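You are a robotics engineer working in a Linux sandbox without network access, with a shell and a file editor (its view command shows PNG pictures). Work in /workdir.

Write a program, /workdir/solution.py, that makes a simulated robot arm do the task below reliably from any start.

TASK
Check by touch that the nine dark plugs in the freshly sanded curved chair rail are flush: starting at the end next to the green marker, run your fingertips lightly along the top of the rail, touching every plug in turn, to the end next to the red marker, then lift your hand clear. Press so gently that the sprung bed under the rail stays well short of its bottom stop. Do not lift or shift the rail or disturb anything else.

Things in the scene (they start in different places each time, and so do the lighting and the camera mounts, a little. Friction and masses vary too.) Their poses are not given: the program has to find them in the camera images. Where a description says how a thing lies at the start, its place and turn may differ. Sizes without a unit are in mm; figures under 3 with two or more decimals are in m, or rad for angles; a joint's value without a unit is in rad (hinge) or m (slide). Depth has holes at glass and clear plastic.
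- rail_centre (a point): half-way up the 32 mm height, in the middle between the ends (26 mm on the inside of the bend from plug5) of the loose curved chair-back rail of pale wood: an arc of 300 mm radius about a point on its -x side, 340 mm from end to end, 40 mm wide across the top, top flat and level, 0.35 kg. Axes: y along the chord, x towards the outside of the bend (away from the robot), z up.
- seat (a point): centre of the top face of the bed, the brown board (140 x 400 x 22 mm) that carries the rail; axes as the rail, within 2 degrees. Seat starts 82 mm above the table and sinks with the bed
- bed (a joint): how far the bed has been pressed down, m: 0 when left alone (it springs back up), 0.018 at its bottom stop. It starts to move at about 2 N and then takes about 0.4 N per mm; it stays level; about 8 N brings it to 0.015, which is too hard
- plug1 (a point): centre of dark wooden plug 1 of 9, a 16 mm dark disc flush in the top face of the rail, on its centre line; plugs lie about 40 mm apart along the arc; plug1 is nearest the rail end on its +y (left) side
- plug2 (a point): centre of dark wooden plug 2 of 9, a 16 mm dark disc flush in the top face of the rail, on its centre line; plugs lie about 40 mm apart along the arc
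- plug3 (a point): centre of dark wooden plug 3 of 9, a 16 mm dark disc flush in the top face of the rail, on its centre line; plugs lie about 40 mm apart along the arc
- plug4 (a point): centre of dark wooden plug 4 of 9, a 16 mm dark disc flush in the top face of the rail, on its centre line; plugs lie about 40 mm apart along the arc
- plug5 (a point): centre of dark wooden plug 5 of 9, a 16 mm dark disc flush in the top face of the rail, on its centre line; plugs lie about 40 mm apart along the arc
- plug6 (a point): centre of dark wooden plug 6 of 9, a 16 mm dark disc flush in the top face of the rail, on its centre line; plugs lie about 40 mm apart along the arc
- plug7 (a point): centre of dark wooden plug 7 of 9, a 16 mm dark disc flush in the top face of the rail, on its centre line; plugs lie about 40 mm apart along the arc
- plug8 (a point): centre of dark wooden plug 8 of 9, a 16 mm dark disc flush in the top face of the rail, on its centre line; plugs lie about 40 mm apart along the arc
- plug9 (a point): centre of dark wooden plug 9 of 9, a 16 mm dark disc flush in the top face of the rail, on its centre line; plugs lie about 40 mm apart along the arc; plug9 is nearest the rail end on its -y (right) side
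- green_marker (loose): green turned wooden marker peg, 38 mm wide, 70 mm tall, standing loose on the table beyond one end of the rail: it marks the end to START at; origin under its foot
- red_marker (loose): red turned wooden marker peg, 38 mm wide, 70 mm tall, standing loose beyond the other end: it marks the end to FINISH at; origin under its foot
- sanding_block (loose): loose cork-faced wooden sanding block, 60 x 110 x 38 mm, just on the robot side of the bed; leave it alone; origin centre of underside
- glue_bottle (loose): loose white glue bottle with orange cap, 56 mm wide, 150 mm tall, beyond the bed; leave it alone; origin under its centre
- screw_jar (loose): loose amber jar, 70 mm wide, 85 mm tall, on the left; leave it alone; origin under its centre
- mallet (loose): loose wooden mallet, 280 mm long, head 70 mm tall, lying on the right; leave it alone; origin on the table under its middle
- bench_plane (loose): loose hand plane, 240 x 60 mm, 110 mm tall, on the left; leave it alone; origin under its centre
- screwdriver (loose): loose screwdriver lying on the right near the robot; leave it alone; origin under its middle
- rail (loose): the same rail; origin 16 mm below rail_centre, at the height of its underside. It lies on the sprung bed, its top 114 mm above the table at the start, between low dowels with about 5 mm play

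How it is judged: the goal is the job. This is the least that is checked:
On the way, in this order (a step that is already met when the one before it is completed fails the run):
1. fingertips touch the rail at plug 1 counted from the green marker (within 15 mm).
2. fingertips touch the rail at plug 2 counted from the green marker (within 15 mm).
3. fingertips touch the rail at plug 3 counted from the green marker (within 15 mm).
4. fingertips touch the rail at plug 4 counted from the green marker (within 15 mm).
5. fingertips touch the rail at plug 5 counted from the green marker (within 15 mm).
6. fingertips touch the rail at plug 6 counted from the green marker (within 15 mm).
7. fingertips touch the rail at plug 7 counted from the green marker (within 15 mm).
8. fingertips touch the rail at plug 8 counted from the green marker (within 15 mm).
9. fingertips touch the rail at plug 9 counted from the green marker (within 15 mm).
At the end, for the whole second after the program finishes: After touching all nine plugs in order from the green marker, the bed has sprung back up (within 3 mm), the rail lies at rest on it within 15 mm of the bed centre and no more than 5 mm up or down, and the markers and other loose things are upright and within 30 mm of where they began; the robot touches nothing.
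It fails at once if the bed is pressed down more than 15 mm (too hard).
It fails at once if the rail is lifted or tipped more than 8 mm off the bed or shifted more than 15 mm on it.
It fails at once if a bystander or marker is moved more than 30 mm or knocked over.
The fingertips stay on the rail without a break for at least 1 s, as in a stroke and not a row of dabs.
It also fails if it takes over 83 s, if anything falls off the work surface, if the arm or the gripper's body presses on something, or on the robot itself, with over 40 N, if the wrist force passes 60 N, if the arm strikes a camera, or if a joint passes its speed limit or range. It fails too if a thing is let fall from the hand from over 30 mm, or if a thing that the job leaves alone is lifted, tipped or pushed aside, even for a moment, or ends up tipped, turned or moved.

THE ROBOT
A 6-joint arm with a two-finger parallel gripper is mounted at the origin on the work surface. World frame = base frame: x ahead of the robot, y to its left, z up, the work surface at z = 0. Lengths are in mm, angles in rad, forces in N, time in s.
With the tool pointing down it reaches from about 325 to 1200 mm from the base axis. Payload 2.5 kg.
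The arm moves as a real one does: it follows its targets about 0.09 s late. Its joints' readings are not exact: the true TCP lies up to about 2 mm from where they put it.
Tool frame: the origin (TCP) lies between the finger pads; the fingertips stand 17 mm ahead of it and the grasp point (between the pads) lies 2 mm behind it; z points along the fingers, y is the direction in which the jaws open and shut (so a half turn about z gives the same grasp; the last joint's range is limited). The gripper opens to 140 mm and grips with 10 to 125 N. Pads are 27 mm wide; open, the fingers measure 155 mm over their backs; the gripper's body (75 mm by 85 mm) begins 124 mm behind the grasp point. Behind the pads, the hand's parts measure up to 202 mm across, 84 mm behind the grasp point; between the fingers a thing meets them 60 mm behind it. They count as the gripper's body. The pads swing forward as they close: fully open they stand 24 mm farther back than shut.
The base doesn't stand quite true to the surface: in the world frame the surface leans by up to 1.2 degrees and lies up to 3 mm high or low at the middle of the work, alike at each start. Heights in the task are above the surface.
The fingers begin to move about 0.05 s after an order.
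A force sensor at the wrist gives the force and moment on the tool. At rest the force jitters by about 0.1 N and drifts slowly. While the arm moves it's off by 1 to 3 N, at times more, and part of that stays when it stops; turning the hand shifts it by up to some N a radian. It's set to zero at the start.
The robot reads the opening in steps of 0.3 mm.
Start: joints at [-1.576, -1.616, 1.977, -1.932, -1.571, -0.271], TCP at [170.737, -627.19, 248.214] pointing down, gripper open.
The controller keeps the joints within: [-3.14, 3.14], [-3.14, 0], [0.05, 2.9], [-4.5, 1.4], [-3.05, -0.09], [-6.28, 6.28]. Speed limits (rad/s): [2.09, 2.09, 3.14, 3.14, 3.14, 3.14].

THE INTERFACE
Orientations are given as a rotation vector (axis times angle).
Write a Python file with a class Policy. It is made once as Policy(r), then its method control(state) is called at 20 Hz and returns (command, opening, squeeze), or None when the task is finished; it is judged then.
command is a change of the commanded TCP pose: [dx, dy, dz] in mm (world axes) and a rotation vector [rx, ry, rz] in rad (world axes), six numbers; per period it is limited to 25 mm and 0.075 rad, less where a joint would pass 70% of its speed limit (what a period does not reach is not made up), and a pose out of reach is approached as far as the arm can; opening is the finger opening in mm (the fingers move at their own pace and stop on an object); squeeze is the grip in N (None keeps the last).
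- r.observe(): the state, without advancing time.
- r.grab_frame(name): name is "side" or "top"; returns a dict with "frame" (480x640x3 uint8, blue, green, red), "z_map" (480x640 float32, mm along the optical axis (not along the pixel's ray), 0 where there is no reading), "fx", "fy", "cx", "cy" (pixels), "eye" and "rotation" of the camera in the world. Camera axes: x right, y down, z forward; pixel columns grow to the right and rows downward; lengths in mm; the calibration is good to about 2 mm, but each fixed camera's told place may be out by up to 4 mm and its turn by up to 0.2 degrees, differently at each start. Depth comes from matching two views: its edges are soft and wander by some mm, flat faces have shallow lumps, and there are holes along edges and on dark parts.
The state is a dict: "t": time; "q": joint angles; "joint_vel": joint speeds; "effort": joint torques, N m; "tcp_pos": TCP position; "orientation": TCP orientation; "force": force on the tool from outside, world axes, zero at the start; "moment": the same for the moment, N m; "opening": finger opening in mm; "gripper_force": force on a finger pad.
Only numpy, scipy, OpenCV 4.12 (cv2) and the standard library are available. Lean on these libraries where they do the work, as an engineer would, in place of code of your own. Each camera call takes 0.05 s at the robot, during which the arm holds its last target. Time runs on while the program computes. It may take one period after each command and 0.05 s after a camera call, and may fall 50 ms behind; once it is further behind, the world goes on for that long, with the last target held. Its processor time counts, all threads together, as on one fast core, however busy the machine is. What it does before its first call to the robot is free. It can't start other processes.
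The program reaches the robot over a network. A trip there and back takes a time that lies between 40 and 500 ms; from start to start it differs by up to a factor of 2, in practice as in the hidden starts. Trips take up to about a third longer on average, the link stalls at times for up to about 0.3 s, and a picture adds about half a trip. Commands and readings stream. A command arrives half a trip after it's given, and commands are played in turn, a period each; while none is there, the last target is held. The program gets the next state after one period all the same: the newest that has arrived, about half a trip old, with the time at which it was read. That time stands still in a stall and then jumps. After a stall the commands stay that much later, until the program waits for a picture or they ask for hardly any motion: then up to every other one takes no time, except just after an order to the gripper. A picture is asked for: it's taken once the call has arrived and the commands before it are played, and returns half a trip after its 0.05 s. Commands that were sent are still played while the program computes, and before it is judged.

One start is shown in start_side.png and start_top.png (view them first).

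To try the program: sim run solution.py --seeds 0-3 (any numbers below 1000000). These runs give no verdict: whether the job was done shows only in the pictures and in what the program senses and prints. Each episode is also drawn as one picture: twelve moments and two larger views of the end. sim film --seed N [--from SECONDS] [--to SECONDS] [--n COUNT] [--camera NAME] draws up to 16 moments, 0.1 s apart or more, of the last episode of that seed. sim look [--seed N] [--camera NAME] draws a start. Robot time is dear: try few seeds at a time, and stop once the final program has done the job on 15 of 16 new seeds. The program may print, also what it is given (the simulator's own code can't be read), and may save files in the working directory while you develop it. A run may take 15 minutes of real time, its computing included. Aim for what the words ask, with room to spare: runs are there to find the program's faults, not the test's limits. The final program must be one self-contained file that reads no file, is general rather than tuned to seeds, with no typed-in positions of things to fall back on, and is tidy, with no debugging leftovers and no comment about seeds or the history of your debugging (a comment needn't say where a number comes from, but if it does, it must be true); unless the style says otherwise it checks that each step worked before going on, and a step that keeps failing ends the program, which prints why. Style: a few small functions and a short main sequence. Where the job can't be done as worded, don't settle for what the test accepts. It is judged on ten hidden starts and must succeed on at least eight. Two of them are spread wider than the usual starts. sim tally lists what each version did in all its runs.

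View /workdir/start_side.png

View /workdir/start_top.png

```bash
cd /workdir; ls -la; sim --help; sim run --help; sim look --help
```

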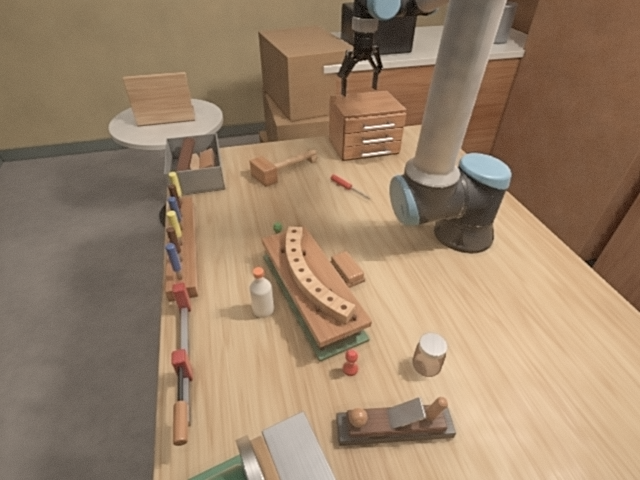

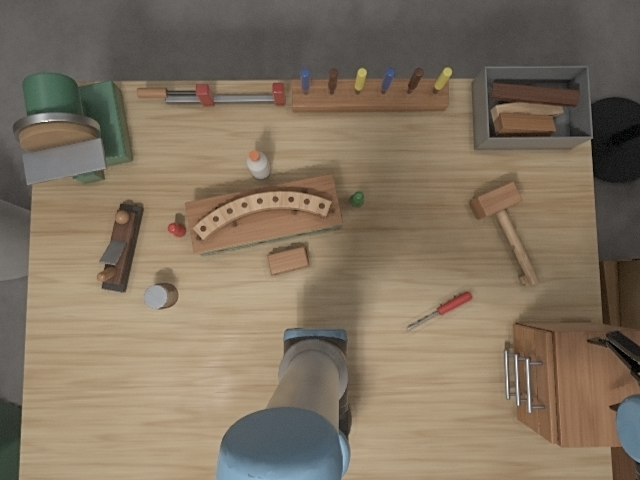

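```text
total 784
drwxr-xr-x  3 agent agent   4096 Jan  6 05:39 .
drwxr-xr-x 23 root  root    4096 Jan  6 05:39 ..
drwxr-xr-x  2 agent agent   4096 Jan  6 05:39 pics
-rw-r--r--  1 agent agent 413071 Jan  1  1970 start_side.png
-rw-r--r--  1 agent agent 373075 Jan  1  1970 start_top.png
usage: sim [-h] {run,look,film,tally} ...

positional arguments:
  {run,look,film,tally}

options:
  -h, --help            show this help message and exit
usage: sim run [-h] [--seeds SEEDS] [--film] program

positional arguments:
  program

options:
  -h, --help     show this help message and exit
  --seeds SEEDS
  --film
usage: sim look [-h] [--seed SEED] [--camera CAMERA]

options:
  -h, --help       show this help message and exit
  --seed SEED
  --camera CAMERA
```

```bash
cd /workdir; mkdir -p data; cat > cap.py <<'E'
import numpy as np, pickle, time
class Policy:
    def __init__(s,r):
        s.r=r
    def control(s,st):
        d={n:s.r.grab_frame(n) for n in("top","side")}
        d['top2']=s.r.grab_frame('top')
        d['st']=st
        print(st, s.r.observe()['t'])
        for n in("top","side"): print({k:v for k,v in d[n].items() if k not in('frame','z_map')})
        pickle.dump(d,open('data/c_%d.pkl'%int(abs(d['top']['eye'][0]*1000)),'wb'))
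        return None
E
sim run cap.py --seeds 0-5; ls -lt data pics
```

```text
seed 0: ran (2.53 s)
  peaks (forces smoothed over 0.04 s; joint_speed as a share of its limit): {'wrist_N': 0.03, 'joint_speed': 0.0}
  printed:
    {'t': 0.0, 'q': array([-1.57602165, -1.61631188,  1.97744144, -1.93189174, -1.57079964,
           -0.27105638]), 'joint_vel': array([ 0.00034456, -0.00021989, -0.00065042, -0.00019843, -0.00028535,
           -0.00022467]), 'effort': array([-1.79654148e-02, -3.91671329e+01, -4.48570765e+01, -4.30781033e+00,
            2.49532005e-02,  4.62041459e-03]), 'tcp_pos': array([ 170.72405738, -627.16705124,  248.1929548 ]), 'orientation': array([-2.49622314e+00,  1.90743697e+00,  3.64991239e-05]), 'force': array([0., 0., 0.]), 'moment': array([-8.05472434e-05, -1.13332545e-03,  6.85560350e-04]), 'gripper_force': 0.0, 'opening': 140.148} 1.1167
    {'fx': 438.0588085508652, 'fy': 438.0588085508652, 'cx': 316.3239445265527, 'cy': 240.18865363579465, 'eye': array([ 370.65176882,  -31.05831297, 1225.96330119]), 'rotation': array([-2.15739441,  2.17147771, -0.09844346])}
    {'fx': 398.3420398354749, 'fy': 398.3420398354749, 'cx': 321.70559512243744, 'cy': 238.59337458206932, 'eye': array([717.02422404, 828.86434276, 821.37228254]), 'rotation': array([-0.30911947, -2.71741032,  1.26820516])}
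seed 1: ran (2.58 s)
  peaks (forces smoothed over 0.04 s; joint_speed as a share of its limit): {'wrist_N': 0.03, 'joint_speed': 0.0}
  printed:
    {'t': 0.0, 'q': array([-1.57599535, -1.61628778,  1.97740476, -1.93191792, -1.57079221,
           -0.27098681]), 'joint_vel': array([-0.00021467,  0.00017432, -0.00053114,  0.00010448,  0.00127081,
            0.00048095]), 'effort': array([-1.54181361e-02, -3.91825363e+01, -4.48512627e+01, -4.30606588e+00,
            3.79335659e-02,  1.08605508e-02]), 'tcp_pos': array([ 170.74294542, -627.19318112,  248.20499521]), 'orientation': array([ 2.49620099e+00, -1.90750558e+00,  9.52099758e-06]), 'force': array([0., 0., 0.]), 'moment': array([0.01313589, 0.00875675, 0.00494975]), 'gripper_force': 0.0, 'opening': 140.148} 1.1583
    {'fx': 438.0588085508652, 'fy': 438.0588085508652, 'cx': 316.3239445265527, 'cy': 240.18865363579465, 'eye': array([ 355.84939823,  -21.53574329, 1248.88653547]), 'rotation': array([-2.13544926,  2.18081147, -0.10471348])}
    {'fx': 398.3420398354749, 'fy': 398.3420398354749, 'cx': 321.70559512243744, 'cy': 238.59337458206932, 'eye': array([716.67926727, 843.21634467, 835.74150726]), 'rotation': array([-0.37498659, -2.72902273,  1.26697754])}
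seed 2: ran (2.51 s)
  peaks (forces smoothed over 0.04 s; joint_speed as a share of its limit): {'wrist_N': 0.03, 'joint_speed': 0.0}
  printed:
    {'t': 0.0, 'q': array([-1.57595994, -1.61628688,  1.97742168, -1.93189419, -1.57082083,
           -0.27096571]), 'joint_vel': array([-0.00031551, -0.00033058,  0.00067369,  0.00042991,  0.00087896,
           -0.00081931]), 'effort': array([-1.79232165e-02, -3.91928906e+01, -4.48575355e+01, -4.30804450e+00,
            2.60190626e-02, -8.53963584e-03]), 'tcp_pos': array([ 170.75541179, -627.16977516,  248.1905182 ]), 'orientation': array([-2.49620390e+00,  1.90747953e+00,  6.56893695e-05]), 'force': array([0., 0., 0.]), 'moment': array([-0.00020165,  0.00190836,  0.00143908]), 'gripper_force': 0.0, 'opening': 140.148} 1.0833
    {'fx': 438.0588085508652, 'fy': 438.0588085508652, 'cx': 316.3239445265527, 'cy': 240.18865363579465, 'eye': array([ 365.55723644,   -3.66465281, 1252.09520957]), 'rotation': array([-2.19064467,  2.1563095 , -0.12850474])}
    {'fx': 398.3420398354749, 'fy': 398.3420398354749, 'cx': 321.70559512243744, 'cy': 238.59337458206932, 'eye': array([712.61592778, 845.63789432, 857.21969486]), 'rotation': array([-0.29803011, -2.74457557,  1.2569547 ])}
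seed 3: ran (3.03 s)
  peaks (forces smoothed over 0.04 s; joint_speed as a share of its limit): {'wrist_N': 0.03, 'joint_speed': 0.0}
  printed:
    {'t': 0.0, 'q': array([-1.57598545, -1.61629161,  1.97739541, -1.93189718, -1.57075681,
           -0.27100067]), 'joint_vel': array([-0.00044869,  0.00043582,  0.00024793,  0.00059089,  0.00022919,
           -0.0006294 ]), 'effort': array([-2.77546758e-02, -3.92102869e+01, -4.48601819e+01, -4.29486604e+00,
            3.15621269e-02, -1.76272863e-03]), 'tcp_pos': array([ 170.76131845, -627.1892748 ,  248.21102599]), 'orientation': array([-2.49620379e+00,  1.90746076e+00, -4.67234870e-05]), 'force': array([0., 0., 0.]), 'moment': array([-0.01034115,  0.00161971,  0.00788332]), 'gripper_force': 0.0, 'opening': 140.148} 1.5667
    {'fx': 438.0588085508652, 'fy': 438.0588085508652, 'cx': 316.3239445265527, 'cy': 240.18865363579465, 'eye': array([ 378.83134503,  -20.60237689, 1253.0742688 ]), 'rotation': array([-2.19550241,  2.14714194, -0.05714423])}
    {'fx': 398.3420398354749, 'fy': 398.3420398354749, 'cx': 321.70559512243744, 'cy': 238.59337458206932, 'eye': array([696.6152886 , 850.80148722, 821.61459008]), 'rotation': array([-0.30765581, -2.70760626,  1.30625906])}
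seed 4: ran (2.54 s)
  peaks (forces smoothed over 0.04 s; joint_speed as a share of its limit): {'wrist_N': 0.03, 'joint_speed': 0.0}
  printed:
    {'t': 0.0, 'q': array([-1.57598915, -1.61628667,  1.97741425, -1.93187609, -1.57078673,
           -0.27100246]), 'joint_vel': array([-1.48214283e-04,  2.23265485e-04, -7.05941849e-05, -2.22838332e-04,
            1.56982796e-05, -3.23039364e-05]), 'effort': array([-1.99717695e-02, -3.92020046e+01, -4.48602345e+01, -4.30338627e+00,
            1.55139884e-02, -6.50617640e-03]), 'tcp_pos': array([ 170.74881826, -627.17266929,  248.19307514]), 'orientation': array([-2.49618787e+00,  1.90745236e+00,  3.32631868e-05]), 'force': array([0., 0., 0.]), 'moment': array([ 0.00183444, -0.00343101,  0.01605546]), 'gripper_force': 0.0, 'opening': 140.148} 1.1333
    {'fx': 438.0588085508652, 'fy': 438.0588085508652, 'cx': 316.3239445265527, 'cy': 240.18865363579465, 'eye': array([ 356.5375033 ,  -34.40234785, 1252.97655419]), 'rotation': array([-2.16208992,  2.13726456, -0.09219345])}
    {'fx': 398.3420398354749, 'fy': 398.3420398354749, 'cx': 321.70559512243744, 'cy': 238.59337458206932, 'eye': array([732.5486371 , 816.57751348, 849.72524978]), 'rotation': array([-0.38574082, -2.70395803,  1.2472089 ])}
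seed 5: ran (3.18 s)
  peaks (forces smoothed over 0.04 s; joint_speed as a share of its limit): {'wrist_N': 0.03, 'joint_speed': 0.0}
  printed:
    {'t': 0.0, 'q': array([-1.57598347, -1.61631456,  1.97740741, -1.93193729, -1.57078173,
           -0.27103551]), 'joint_vel': array([ 0.00015992,  0.00088524, -0.00023483, -0.00058365,  0.00063819,
           -0.00023738]), 'effort': array([-1.88098679e-02, -3.92235336e+01, -4.48720000e+01, -4.29797219e+00,
            1.23612785e-02,  5.39053665e-03]), 'tcp_pos': array([ 170.75397507, -627.19457978,  248.22235968]), 'orientation': array([ 2.49623621e+00, -1.90741274e+00,  6.38632305e-05]), 'force': array([0., 0., 0.]), 'moment': array([-0.01545163, -0.00543451, -0.00131824]), 'gripper_force': 0.0, 'opening': 140.148} 1.6917
    {'fx': 438.0588085508652, 'fy': 438.0588085508652, 'cx': 316.3239445265527, 'cy': 240.18865363579465, 'eye': array([ 364.67721353,   -8.92835392, 1240.30768005]), 'rotation': array([-2.15865404,  2.19018497, -0.11023111])}
    {'fx': 398.3420398354749, 'fy': 398.3420398354749, 'cx': 321.70559512243744, 'cy': 238.59337458206932, 'eye': array([700.84909576, 840.04449841, 840.19620392]), 'rotation': array([-0.36054139, -2.72695832,  1.28915985])}
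6 run
data:
total 37824
-rw-r--r-- 1 agent agent 6452805 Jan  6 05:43 c_364677.pkl
-rw-r--r-- 1 agent agent 6452805 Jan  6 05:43 c_356537.pkl
-rw-r--r-- 1 agent agent 6452805 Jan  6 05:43 c_378831.pkl
-rw-r--r-- 1 agent agent 6452805 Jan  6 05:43 c_355849.pkl
-rw-r--r-- 1 agent agent 6452805 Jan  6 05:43 c_365557.pkl
-rw-r--r-- 1 agent agent 6452805 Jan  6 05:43 c_370651.pkl

pics:
total 0
```

```bash
cd /workdir; cat > view.py <<'E'
import pickle,glob,numpy as np,cv2
from scipy.spatial.transform import Rotation as R
rows=[]
for f in sorted(glob.glob('data/c_*')):
    d=pickle.load(open(f,'rb'));c=d['top']
    v,u=np.mgrid[:480,:640];z=c['z_map']
    P=np.dstack([(u-c['cx'])/c['fx']*z,(v-c['cy'])/c['fy']*z,z])@R.from_rotvec(c['rotation']).as_matrix().T+c['eye']
    h=cv2.applyColorMap(np.clip((P[...,2]+20)*1.5,0,255).astype('u1'),cv2.COLORMAP_TURBO);h[z==0]=0
    rows.append(cv2.resize(np.hstack([c['frame'][130:290,130:470],h[130:290,130:470]]),None,fx=2,fy=2,interpolation=cv2.INTER_CUBIC))
cv2.imwrite('v.png',np.vstack(rows))
E
python3 view.py
```

View /workdir/v.png

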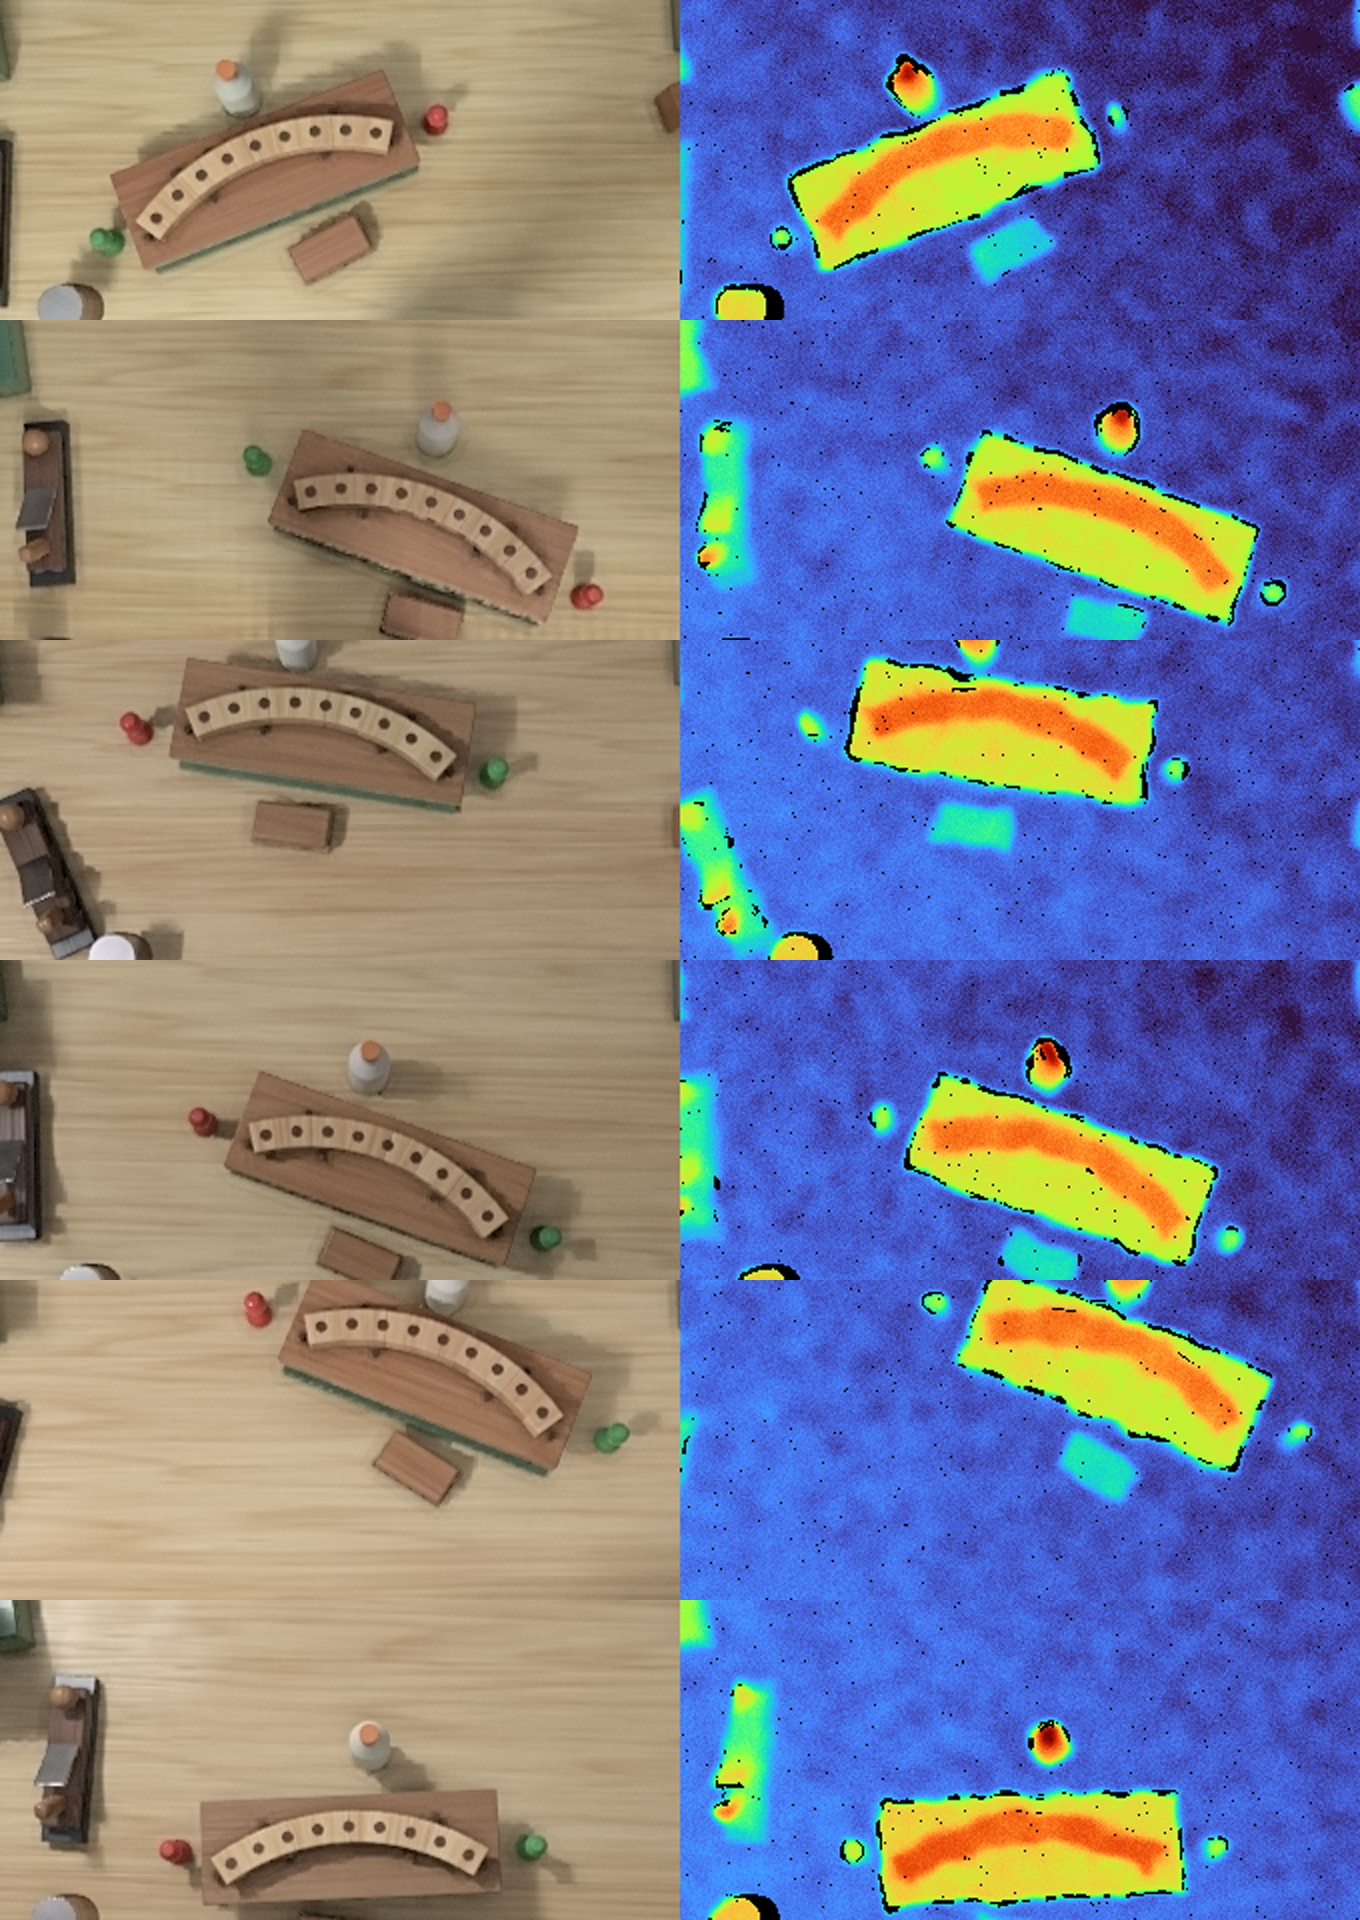

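```bash
cd /workdir; cat > solution.py <<'E'
"""Stroke the nine plugs of the chair rail with shut fingertips, from green to red.

The cameras give the line of plugs and the lean of the table; touch gives the height of
the rail.  The stroke is run at a fixed small depth, so the bed's spring sets the force.
Units: mm, rad, N, s.
"""
import cv2
import numpy as np
from scipy import ndimage
from scipy.optimize import least_squares
from scipy.sparse.csgraph import connected_components
from scipy.spatial.distance import cdist
from scipy.spatial.transform import Rotation, Slerp

PERIOD = 0.05
FINGERTIP = 17.0        # fingertips ahead of the TCP
RAIL_TOP = 114.0        # above the table
RAIL_RADIUS = 300.0
PLUG_COUNT = 9
PLUG_PITCH = 40.0


class StepFailed(Exception):
    """A step did not work; the message says why."""


# ---------------------------------------------------------------- seeing

class View:
    """One camera frame in world coordinates, with the table plane fitted to it."""

    def __init__(self, shot):
        self.image, self.eye = shot["frame"], np.asarray(shot["eye"])
        depth = np.where(shot["z_map"] > 0, shot["z_map"], np.nan)
        v, u = np.indices(depth.shape)
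        rays = np.dstack([(u - shot["cx"]) / shot["fx"], (v - shot["cy"]) / shot["fy"],
                          np.ones(depth.shape)])
        self.rays = rays @ Rotation.from_rotvec(shot["rotation"]).as_matrix().T
        self.points = self.eye + self.rays * depth[..., None]
        self.normal, self.level = fit_table(self.points[::5, ::5].reshape(-1, 3))
        self.height = self.points @ self.normal - self.level

    def on_rail_top(self, ray):
        """Where a ray meets the plane of the rail's top face."""
        drop = self.level + RAIL_TOP - self.eye @ self.normal
        return self.eye + ray * drop / (ray @ self.normal)


def fit_table(points):
    """The table plane as (normal, level), with normal . p = level."""
    p = points[(np.abs(points[:, 2]) < 30) & (np.hypot(*points[:, :2].T) < 1000)]
    if len(p) < 500:
        raise StepFailed("the table is not in view")
    a, b, c = least_squares(lambda k: p[:, :2] @ k[:2] + k[2] - p[:, 2], np.zeros(3),
                            loss="cauchy", f_scale=3.0, x_scale=[1e-3, 1e-3, 1]).x
    scale = np.linalg.norm([a, b, 1])
    return np.array([-a, -b, 1]) / scale, c / scale


def dark_spots(view):
    """Centres of the small dark spots that lie at the height of the rail's top."""
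    grey = cv2.cvtColor(view.image, cv2.COLOR_BGR2GRAY).astype(np.float32)
    disc = cv2.getStructuringElement(cv2.MORPH_ELLIPSE, (11, 11))
    darkness = 1 - grey / np.maximum(cv2.morphologyEx(grey, cv2.MORPH_CLOSE, disc), 1)
    labels, _ = ndimage.label(darkness > 0.3)
    spots = []
    for label, box in enumerate(ndimage.find_objects(labels), 1):
        blob = labels[box] == label
        if blob.sum() < 6 or max(blob.shape) > 12:
            continue
        heights = view.height[box][np.isfinite(view.height[box])]
        if heights.size and abs(np.median(heights) - RAIL_TOP) < 14:
            ray = np.average(view.rays[box][blob], axis=0, weights=darkness[box][blob])
            spots.append(view.on_rail_top(ray))
    return np.reshape(spots, (-1, 3))
E
cat > t.py <<'E'
import pickle,glob,time
from solution import *
np.set_printoptions(precision=2,suppress=True,linewidth=160)
for f in sorted(glob.glob('data/c_*')):
    d=pickle.load(open(f,'rb'));t=time.time()
    V=[View(d[n]) for n in('top','top2','side')]
    S=[dark_spots(v) for v in V]
    print(f,time.time()-t)
    G=[]
    for v,s in zip(V,S):
        D=cdist(s,s);n,l=connected_components(abs(D-40)<6);g=s[l==np.bincount(l).argmax()];g=g[np.argsort(g[:,1])];G.append(g)
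        m=(cdist(np.nan_to_num(v.points.reshape(-1,3)[:,:2]),g[:,:2]).min(1)<10)&(v.height.ravel()>95)
        print('  ',np.degrees(v.normal[:2]),len(s),len(g),g.mean(0),np.linalg.norm(np.diff(g,axis=0),axis=1),np.median(v.height.ravel()[m]).round(1))
E
python3 t.py
```

```text
data/c_355849.pkl 0.1043555736541748
   [ 0.62 -0.93] 9 9 [570.23 141.07 107.57] [40.72 40.72 40.85 40.61 40.75 40.22 40.47 41.24] 114.4
   [ 0.59 -0.94] 11 9 [570.27 141.07 107.59] [40.79 40.79 40.73 40.65 40.73 40.06 40.61 41.26] 114.2
   [ 0.65 -0.68] 13 9 [571.45 131.86 111.3 ] [40.14 40.05 40.96 40.31 41.03 39.93 40.41 40.77] 113.6
data/c_356537.pkl 0.06886839866638184
   [ 0.63 -0.73] 11 10 [522.08 -71.19 109.11] [39.62 41.02 40.24 40.38 24.86 52.83 40.41 40.27 40.32] 114.4
   [ 0.66 -0.72] 9 9 [522.94 -70.63 108.96] [39.78 41.12 40.55 39.98 40.89 40.53 40.11 40.3 ] 115.2
   [ 0.64 -0.8 ] 13 9 [527.35 -68.56 109.62] [39.75 40.09 40.15 40.5  39.93 40.75 40.49 39.98] 113.0
data/c_364677.pkl 0.0490570068359375
   [ 0.55 -0.75] 9 9 [662.67  47.65 112.72] [39.91 40.57 40.65 40.25 40.57 40.33 40.15 40.95] 113.8
   [ 0.56 -0.76] 10 9 [662.7   47.67 112.58] [40.2  40.44 40.65 40.36 40.48 40.34 40.15 40.91] 112.9
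   [ 0.48 -0.82] 11 9 [664.29  44.5  108.41] [40.91 40.14 41.34 40.5  40.47 40.41 40.65 40.67] 115.0
data/c_365557.pkl 0.053174495697021484
   [ 0.4  -0.74] 11 9 [517.49 -29.88 108.51] [40.77 40.46 40.66 40.96 40.59 40.63 40.58 41.09] 114.4
   [ 0.4  -0.75] 13 9 [517.52 -29.89 108.69] [40.74 40.48 40.65 40.9  40.78 40.5  40.56 41.04] 115.1
   [ 0.36 -0.81] 11 9 [517.5  -31.47 105.53] [42.07 39.93 40.44 42.19 40.25 40.2  40.71 40.28] 113.8
data/c_370651.pkl 0.048035383224487305
   [ 0.51 -0.8 ] 11 9 [ 679.17 -105.01  109.14] [40.45 40.54 40.56 40.79 40.47 40.54 40.54 40.43] 113.6
   [ 0.51 -0.81] 9 9 [ 679.21 -105.    109.  ] [40.47 40.6  40.47 40.81 40.47 40.55 40.57 40.42] 113.5
   [ 0.74 -0.79] 10 9 [ 674.24 -102.35  109.53] [40.62 40.49 39.65 40.42 40.23 40.04 40.36 40.27] 113.7
data/c_378831.pkl 0.04884743690490723
   [ 0.53 -0.63] 11 9 [439.72  38.15 116.61] [40.68 40.44 40.48 40.26 40.68 40.29 40.35 40.66] 113.2
   [ 0.56 -0.61] 10 9 [439.71  38.14 116.56] [40.82 40.45 40.47 40.25 40.7  40.3  40.36 40.63] 112.8
   [ 0.58 -0.49] 12 9 [437.97  39.35 114.38] [42.17 40.   40.38 40.37 40.87 40.54 40.49 40.68] 112.6
```

```bash
cd /workdir; python3 - <<'E'
s=open('solution.py').read()
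s=s.replace("from scipy.sparse.csgraph import connected_components\n","")
s=s.replace("from scipy.optimize","from scipy.interpolate import CubicSpline\nfrom scipy.optimize")
s=s.replace("PLUG_PITCH = 40.0\n",'''PLUG_PITCH = 40.0
BED_PRELOAD = 2.0       # the bed starts to sink at this force
BED_RATE = 0.4          # N per mm from there on

HOVER = 12.0            # fingertips above the rail when they start to feel for it
CLEAR = 120.0           # fingertips above the rail before and after the job
FEEL_SPEED = 2.5
TOUCH_FORCE = 1.4
PRESS_DEPTH = 3.5       # how far the stroke presses the bed down
STROKE_TIME = 14.0
''')
s+='''

def match_plugs(spots, normal):
    """The evenly spaced arc of plugs that fits the spots best, or None if none fits."""
    span = 2 * RAIL_RADIUS * np.sin((PLUG_COUNT - 1) * PLUG_PITCH / (2 * RAIL_RADIUS))
    gaps = cdist(spots, spots)
    best, best_miss = None, 3.0
    for i, j in np.argwhere(np.abs(gaps - span) < 15):
        along = (spots[j] - spots[i]) / gaps[i, j]
        half = np.arcsin(gaps[i, j] / (2 * RAIL_RADIUS))
        angles = np.linspace(-half, half, PLUG_COUNT)[:, None]
        arc = (spots[i] + spots[j]) / 2 + RAIL_RADIUS * (
            np.sin(angles) * along + (np.cos(angles) - np.cos(half)) * np.cross(along, normal))
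        offsets = spots[cdist(arc, spots).argmin(axis=1)] - arc
        miss = np.minimum(np.linalg.norm(offsets, axis=1), 8).mean()
        if miss < best_miss:
            best, best_miss = arc + np.median(offsets, axis=0), miss
    return best


def marker_pixels(view, hue, end, other_end):
    """How many pixels of this hue stand at a marker's height just beyond a rail end."""
    h, s, v = cv2.split(cv2.cvtColor(view.image, cv2.COLOR_BGR2HSV))
    coloured = (np.abs((h.astype(int) - hue[0] + 90) % 180 - 90) <= hue[1]) & (s > hue[2]) & (v > 25)
    offsets = view.points[coloured & (view.height > 25) & (view.height < 85)][:, :2] - end[:2]
    outward = (end - other_end)[:2] / np.linalg.norm((end - other_end)[:2])
    return np.count_nonzero((offsets @ outward > 55) & (np.linalg.norm(offsets, axis=1) < 170))


def green_to_red(views, plugs):
    """The plugs ordered from the green marker to the red one, or None if that is unclear."""
    def support(p):
        return min(sum(marker_pixels(view, GREEN, p[0], p[-1]) for view in views),
                   sum(marker_pixels(view, RED, p[-1], p[0]) for view in views))
    forward, backward = support(plugs), support(plugs[::-1])
    if max(forward, backward) < 2 * min(forward, backward) + 10:
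        return None
    return plugs if forward > backward else plugs[::-1]


def survey(robot, tries=4):
    """The plugs in stroke order and the table's normal, averaged over the cameras."""
    for attempt in range(tries):
        views = [View(robot.grab_frame(name)) for name in ("top", "side")]
        arcs = [match_plugs(dark_spots(view), view.normal) for view in views]
        arcs = [arc for arc in arcs if arc is not None]
        if len(arcs) < (2 if attempt < tries // 2 else 1):
            problem = "the row of plugs was not found"
        elif np.linalg.norm(arcs[0] - arcs[-1], axis=1).max() > 22:
            problem = "the cameras disagree about the plugs"
        elif (plugs := green_to_red(views, np.mean(arcs, axis=0))) is None:
            problem = "the green and red markers were not found at the rail's ends"
        else:
            up = views[0].normal + views[1].normal
            return plugs, up / np.linalg.norm(up)
    raise StepFailed(problem)


# ---------------------------------------------------------------- moving

class Arm:
    """Keeps the commanded pose.  Its motions are generators of one command per period."""

    def __init__(self, state):
        self.state = state
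        self.pos = np.array(state["tcp_pos"])
        self.rot = Rotation.from_rotvec(state["orientation"])

    def step(self, pos, rot):
        command = np.r_[pos - self.pos, (rot * self.rot.inv()).as_rotvec()]
        self.pos, self.rot = pos, rot
        return command

    def move(self, pos, rot, speed):
        """Move smoothly, swinging round the base rather than cutting past it."""
        start, goal = (np.array([np.hypot(p[0], p[1]), np.arctan2(p[1], p[0]), p[2]])
                       for p in (self.pos, pos))
        turn = Slerp([0, 1], Rotation.concatenate([self.rot, rot]))
        duration = max(np.linalg.norm(pos - self.pos) / speed,
                       (rot * self.rot.inv()).magnitude() / 0.5, 0.5)
        for share in eased(duration):
            radius, bearing, z = start + share * (goal - start)
            yield self.step(np.array([radius * np.cos(bearing), radius * np.sin(bearing), z]),
                            turn(share))

    def settle(self):
        """Wait until the arm reports that it stands at the commanded pose."""
        for _ in range(round(4 / PERIOD)):
            yield np.zeros(6)
            if (np.linalg.norm(self.state["tcp_pos"] - self.pos) < 0.5
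                    and np.abs(self.state["joint_vel"]).max() < 0.005):
                return
        raise StepFailed("the arm did not reach its target")

    def rest_force(self):
        """Stand still and return the mean force."""
        yield from self.settle()
        readings = []
        for _ in range(12):
            yield np.zeros(6)
            readings.append(self.state["force"])
        return np.mean(readings[4:], axis=0)


def eased(duration):
    """Shares of a motion from 0 to 1, one per period, with a soft start and stop."""
    t = np.linspace(0, 1, int(np.ceil(duration / PERIOD)) + 1)[1:]
    return t * t * (3 - 2 * t)


class Track:
    """TCP poses that put the fingertips over the rail's centre line, from 0 (green) to 1."""

    def __init__(self, plugs, up, hand):
        self.line, self.up = CubicSpline(np.linspace(0, 1, len(plugs)), plugs), up
        # The pads' width lies along the rail, whichever way round is the shorter turn.
        self.sense = np.copysign(1, hand.apply([1, 0, 0]) @ self.line(0.5, 1))

    def pose(self, share, lift):
        across = np.cross(-self.up, self.sense * self.line(share, 1))
        across /= np.linalg.norm(across)
        axes = np.column_stack([np.cross(across, -self.up), across, -self.up])
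        return self.line(share) + (FINGERTIP + lift) * self.up, Rotation.from_matrix(axes)

    def lift_of(self, tcp):
        """Height of the fingertips above the rail as the cameras saw it."""
        return (tcp - self.line(0)) @ self.up - FINGERTIP


# ---------------------------------------------------------------- the job

def approach(arm, track):
    """Rise, cross above everything on the table and come down over the first plug."""
    yield from arm.move(arm.pos + [0, 0, 80], arm.rot, 120)
    yield from arm.move(*track.pose(0, CLEAR + 70), 200)
    yield from arm.move(*track.pose(0, HOVER), 80)
    yield from arm.settle()
    if arm.state["opening"] > 5:
        raise StepFailed("the fingers did not shut")


def touch_down(arm, track):
    """Feel for the rail; return the lift at which the fingertips meet it."""
    free = yield from arm.rest_force()
    for lift in np.arange(HOVER, -10, -FEEL_SPEED * PERIOD):
        yield arm.step(*track.pose(0, lift))
        if (arm.state["force"] - free) @ track.up > TOUCH_FORCE:
            return track.lift_of(arm.state["tcp_pos"])
    raise StepFailed("no rail")


def stroke(arm, track, lift):
    yield from arm.move(*track.pose(0, lift), 5)
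    yield from arm.rest_force()
    for share in eased(STROKE_TIME):
        yield arm.step(*track.pose(share, lift))
    yield from arm.rest_force()
    yield from arm.move(*track.pose(1, lift + 8), 2)
    yield from arm.rest_force()


def job(robot, arm):
    plugs, up = survey(robot)
    track = Track(plugs, up, arm.rot)
    arm.track = track
    yield from approach(arm, track)
    surface = yield from touch_down(arm, track)
    print(surface)
    yield from stroke(arm, track, surface - PRESS_DEPTH)
    yield from arm.move(arm.pos + CLEAR * up, arm.rot, 80)
    yield from arm.settle()


class Policy:
    def __init__(self, r):
        self.arm = Arm(r.observe())
        self.commands = job(r, self.arm)

    def control(self, state):
        self.arm.state = state
        command = next(self.commands, None)
        return None if command is None else (command, 0.0, 20.0)
'''
s=s.replace("\nHOVER =","GREEN = (65, 22, 80)\nRED = (178, 6, 130)\n\nHOVER =")
open('solution.py','w').write(s)
E
cat > logtail.txt <<'E'

import pickle
_P=Policy
class Policy(_P):
    def control(s,st):
        o=_P.control(s,st)
        if not hasattr(s,'log'): s.log=[]
        s.log.append(np.r_[st['t'],st['tcp_pos'],st['force'],s.arm.pos,st['moment'],st['opening']])
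        if o is None and TR:
            t=TR[-1]
            pickle.dump((np.array(s.log),t.line(np.linspace(0,1,9)),t.up),open('data/l_%d.pkl'%int(t.line(0)[0]*1000),'wb'))
        return o
TR=[]
_T=Track
class Track(_T):
    def __init__(s,*a): _T.__init__(s,*a); TR.append(s)
E
cat > t.py <<'E'
import pickle,glob,time
from solution import *
for f in sorted(glob.glob('data/c_*')):
    d=pickle.load(open(f,'rb'))
    V=[View(d[n]) for n in('top','side')]
    A=[match_plugs(dark_spots(v),v.normal) for v in V];p=A[0]
    print(np.linalg.norm(A[0]-A[1],axis=1).max().round(1),[[int(marker_pixels(v,c,a,b)) for v in V] for c in(GREEN,RED) for a,b in((p[0],p[-1]),(p[-1],p[0]))])
E
cat > plot.py <<'E'
import pickle,glob,os,sys,numpy as np,matplotlib.pyplot as plt
fs=sorted(glob.glob('data/l_*'),key=os.path.getmtime)[-int(sys.argv[1]):]
fig,ax=plt.subplots(len(fs),1,figsize=(15,3.2*len(fs)),squeeze=False)
for f,a in zip(fs,ax[:,0]):
    L,p,up=pickle.load(open(f,'rb'))
    for i in range(3):a.plot(L[:,0],L[:,4+i],label='F'+'xyz'[i],lw=.8)
    a.plot(L[:,0],(L[:,1:4]-p[0])@up-17,'k',label='lift');a.set_ylim(-9,13);a.grid();a.legend(loc=2)
plt.tight_layout();plt.savefig('v.png',dpi=85)
E
python3 t.py && cat solution.py logtail.txt > dev.py && sim run dev.py --seeds 0-1 && python3 plot.py 2; ls pics
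```

```text
10.5 [[0, 0], [62, 85], [61, 27], [0, 0]]
6.4 [[0, 0], [97, 27], [45, 0], [0, 0]]
6.3 [[81, 0], [0, 0], [0, 0], [93, 114]]
3.7 [[80, 0], [0, 0], [0, 0], [38, 70]]
5.9 [[94, 0], [0, 0], [0, 0], [68, 115]]
3.8 [[81, 10], [0, 0], [0, 0], [72, 112]]
seed 0: stopped at 31.67 s: the program stopped with an error, or used up its computing time (31.67 s)
  peaks (forces smoothed over 0.04 s; joint_speed as a share of its limit): {'wrist_N': 5.17, 'joint_speed': 0.35}
  printed:
    Traceback (most recent call last):
      File "/workdir/dev.py", line 274, in control
        o=_P.control(s,st)
      File "/workdir/dev.py", line 267, in control
        command = next(self.commands, None)
      File "/workdir/dev.py", line 255, in job
        yield from stroke(arm, track, surface - PRESS_DEPTH)
      File "/workdir/dev.py", line 243, in stroke
        yield from arm.rest_force()
      File "/workdir/dev.py", line 183, in rest_force
        yield from self.settle()
      File "/workdir/dev.py", line 179, in settle
        raise StepFailed("the arm did not reach its target")
    program.StepFailed: the arm did not reach its target
    1.8226981271253635
seed 1: ran (37.07 s)
  peaks (forces smoothed over 0.04 s; joint_speed as a share of its limit): {'wrist_N': 4.85, 'joint_speed': 0.26}
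  printed:
    5.563699002108958
seed 0 drawn, picture: /workdir/pics/film_8_0.png
seed 1 drawn, picture: /workdir/pics/film_8_1.png
2 run
film_8_0.png
film_8_1.png
Traceback (most recent call last):
  File "/workdir/plot.py", line 1, in <module>
    import pickle,glob,os,sys,numpy as np,matplotlib.pyplot as plt
ModuleNotFoundError: No module named 'matplotlib'
```

```bash
cd /workdir; cat > plot.py <<'E'
import pickle,glob,os,sys,numpy as np,cv2
fs=sorted(glob.glob('data/l_*'),key=os.path.getmtime)[-int(sys.argv[1]):]
out=[]
for f in fs:
    L,p,up=pickle.load(open(f,'rb'));im=np.full((360,1500,3),255,'u1');T=L[-1,0]
    X=lambda t:30+t/T*1460;Y=lambda y:200-np.clip(y,-20,20)*18
    for y in range(-8,11,2):cv2.line(im,(30,int(Y(y))),(1500,int(Y(y))),(215,)*3);cv2.putText(im,str(y),(2,int(Y(y))+4),0,.4,0)
    for t in range(0,int(T),5):cv2.line(im,(int(X(t)),0),(int(X(t)),360),(215,)*3);cv2.putText(im,str(t),(int(X(t)),356),0,.4,0)
    for y,c in((L[:,4],(0,0,255)),(L[:,5],(0,160,0)),(L[:,6],(255,0,0)),((L[:,1:4]-p[0])@up-17,(0,0,0))):
        cv2.polylines(im,[np.c_[X(L[:,0]),Y(y)].astype('i4')],False,c,1,cv2.LINE_AA)
    out.append(im)
cv2.imwrite('v.png',np.vstack(out))
E
python3 plot.py 1; python3 -c "
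import pickle,glob,numpy as np
np.set_printoptions(precision=2,suppress=True,linewidth=160)
L,p,up=pickle.load(open(glob.glob('data/l_*')[0],'rb'))
print(np.c_[L[:,0],L[:,1:4]-L[:,7:10],L[:,4:7],L[:,-1]][::12])"
```

View /workdir/v.png

View /workdir/pics/film_8_1.png

```text
[[   0.     -0.      0.     -1.17    0.      0.      0.    140.15]
 [   1.27   -0.01    0.25  -58.81    0.46    1.11   -0.19   71.91]
 [   1.88  -37.09  -14.65    0.38   -0.31    0.5     0.87    0.  ]
 [   2.47  -84.13  -48.74    0.75   -0.06   -0.75   -0.06    0.  ]
 [   3.1   -86.79  -87.19    0.95    0.13   -0.74   -0.64    0.  ]
 [   3.69  -62.47 -123.82    1.13   -1.24   -0.7    -1.66    0.  ]
 [   4.29  -19.67 -140.93    1.19    1.58    0.1     0.79    0.  ]
 [   4.88   20.88 -120.93    1.07    0.76   -0.24    0.36    0.  ]
 [   5.48   34.08  -76.84    0.76    0.24    0.87    0.32    0.  ]
 [   6.08   15.64  -25.22    0.26    1.31    0.      0.53    0.  ]
 [   6.69    0.34   -0.33   25.15   -0.17   -0.11    0.98    0.  ]
 [   7.29    0.57   -0.67   48.96    0.27   -1.06   -0.17    0.  ]
 [   7.9     0.49   -0.59   42.82   -0.2     0.37    0.4     0.  ]
 [   8.49    0.03   -0.13   10.53    0.65    0.62   -0.75    0.  ]
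 [   9.09   -0.02   -0.01    0.      0.11    0.46    0.13    0.  ]
 [   9.68   -0.      0.02    0.41    0.13    0.49    0.16    0.  ]
 [  10.29   -0.02    0.      0.93    0.71    0.11    0.14    0.  ]
 [  10.84    0.01    0.01    1.07    0.39    0.55    0.22    0.  ]
 [  11.49   -0.04    0.01    1.01    0.56    0.15   -0.05    0.  ]
 [  12.07    0.03   -0.02    1.08    0.48    0.05   -0.07    0.  ]
 [  12.68    0.06   -0.01    1.39   -0.93    0.25    2.54    0.  ]
 [  13.24    0.05    0.03    0.94   -0.85    0.23    3.08    0.  ]
 [  13.9     0.09    0.03    0.15   -0.88    0.29    3.28    0.  ]
 [  14.49   -0.83    0.73    0.13   -0.98    0.7     3.28    0.  ]
 [  15.06   -2.8     2.51    0.25   -0.69    1.96    2.97    0.  ]
 [  15.64   -4.75    4.24    0.24   -2.2     2.46    2.73   -0.  ]
 [  16.26   -6.03    5.69    0.28   -1.72    3.13    3.2    -0.  ]
 [  16.89   -6.64    6.72    0.28   -1.37    2.65    3.18   -0.  ]
 [  17.49   -7.31    8.12    0.34   -1.47    2.5     3.04   -0.  ]
 [  18.08   -7.87    9.63    0.33   -1.4     2.93    3.08   -0.  ]
 [  18.63   -8.81   12.08    0.39   -1.63    2.64    3.11   -0.  ]
 [  19.27   -7.95   12.52    0.41   -0.89    2.56    2.73   -0.  ]
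 [  19.87   -7.44   13.58    0.42   -1.16    2.65    2.99   -0.  ]
 [  20.5    -6.16   13.42    0.41   -1.02    3.26    2.97   -0.  ]
 [  21.09   -5.32   14.21    0.44   -1.03    2.6     3.12   -0.  ]
 [  21.69   -4.28   14.47    0.46   -0.71    3.32    3.91   -0.  ]
 [  22.3    -3.18   14.19    0.42   -0.11    3.29    3.51   -0.  ]
 [  22.88   -2.23   14.45    0.45   -0.3     3.72    3.4    -0.  ]
 [  23.45   -1.37   14.89    0.46   -0.61    3.7     3.51   -0.  ]
 [  24.1    -0.31   12.41    0.39   -0.65    3.18    3.28   -0.  ]
 [  24.7     0.35   11.28    0.37    0.12    4.19    3.09   -0.  ]
 [  25.28    0.84   10.29    0.37    0.46    3.4     3.47   -0.  ]
 [  25.9     1.09    8.25    0.37    0.62    3.79    2.91   -0.  ]
 [  26.48    1.17    6.71    0.35    0.34    3.56    2.72   -0.  ]
 [  27.08    1.01    4.92    0.29    0.54    3.06    3.41   -0.  ]
 [  27.64    0.78    3.21    0.27    0.89    3.21    2.88   -0.  ]
 [  28.27    0.26    0.28    0.24    0.86    2.92    3.08   -0.  ]
 [  28.89    0.24    0.18    0.21    1.06    3.5     3.12   -0.  ]
 [  29.48    0.24    0.21   -0.23    1.07    3.35    2.83   -0.  ]
 [  30.09    0.23    0.19   -0.66    0.8     2.85    2.6    -0.  ]
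 [  30.68    0.22    0.13   -0.95    0.92    2.41    2.03   -0.  ]
 [  31.26    0.03    0.01   -1.26   -0.09    0.13    0.02   -0.  ]
 [  31.89   -0.03    0.02   -0.94   -0.25    0.2    -0.14   -0.  ]
 [  32.48   -0.02   -0.     -0.58   -0.29    0.17    0.12   -0.  ]
 [  33.08    0.     -0.01   -0.05   -0.42    0.01    0.15   -0.  ]
 [  33.69   -0.09    0.08   -5.84   -0.38    0.04    0.11   -0.  ]
 [  34.27   -0.6     0.66  -45.43   -0.97   -0.55    0.2    -0.  ]
 [  34.88   -0.27    0.39  -29.41    0.26   -1.77   -1.39   -0.  ]
 [  35.49    0.04    0.02    0.05   -0.32   -0.17    0.11   -0.  ]]
```

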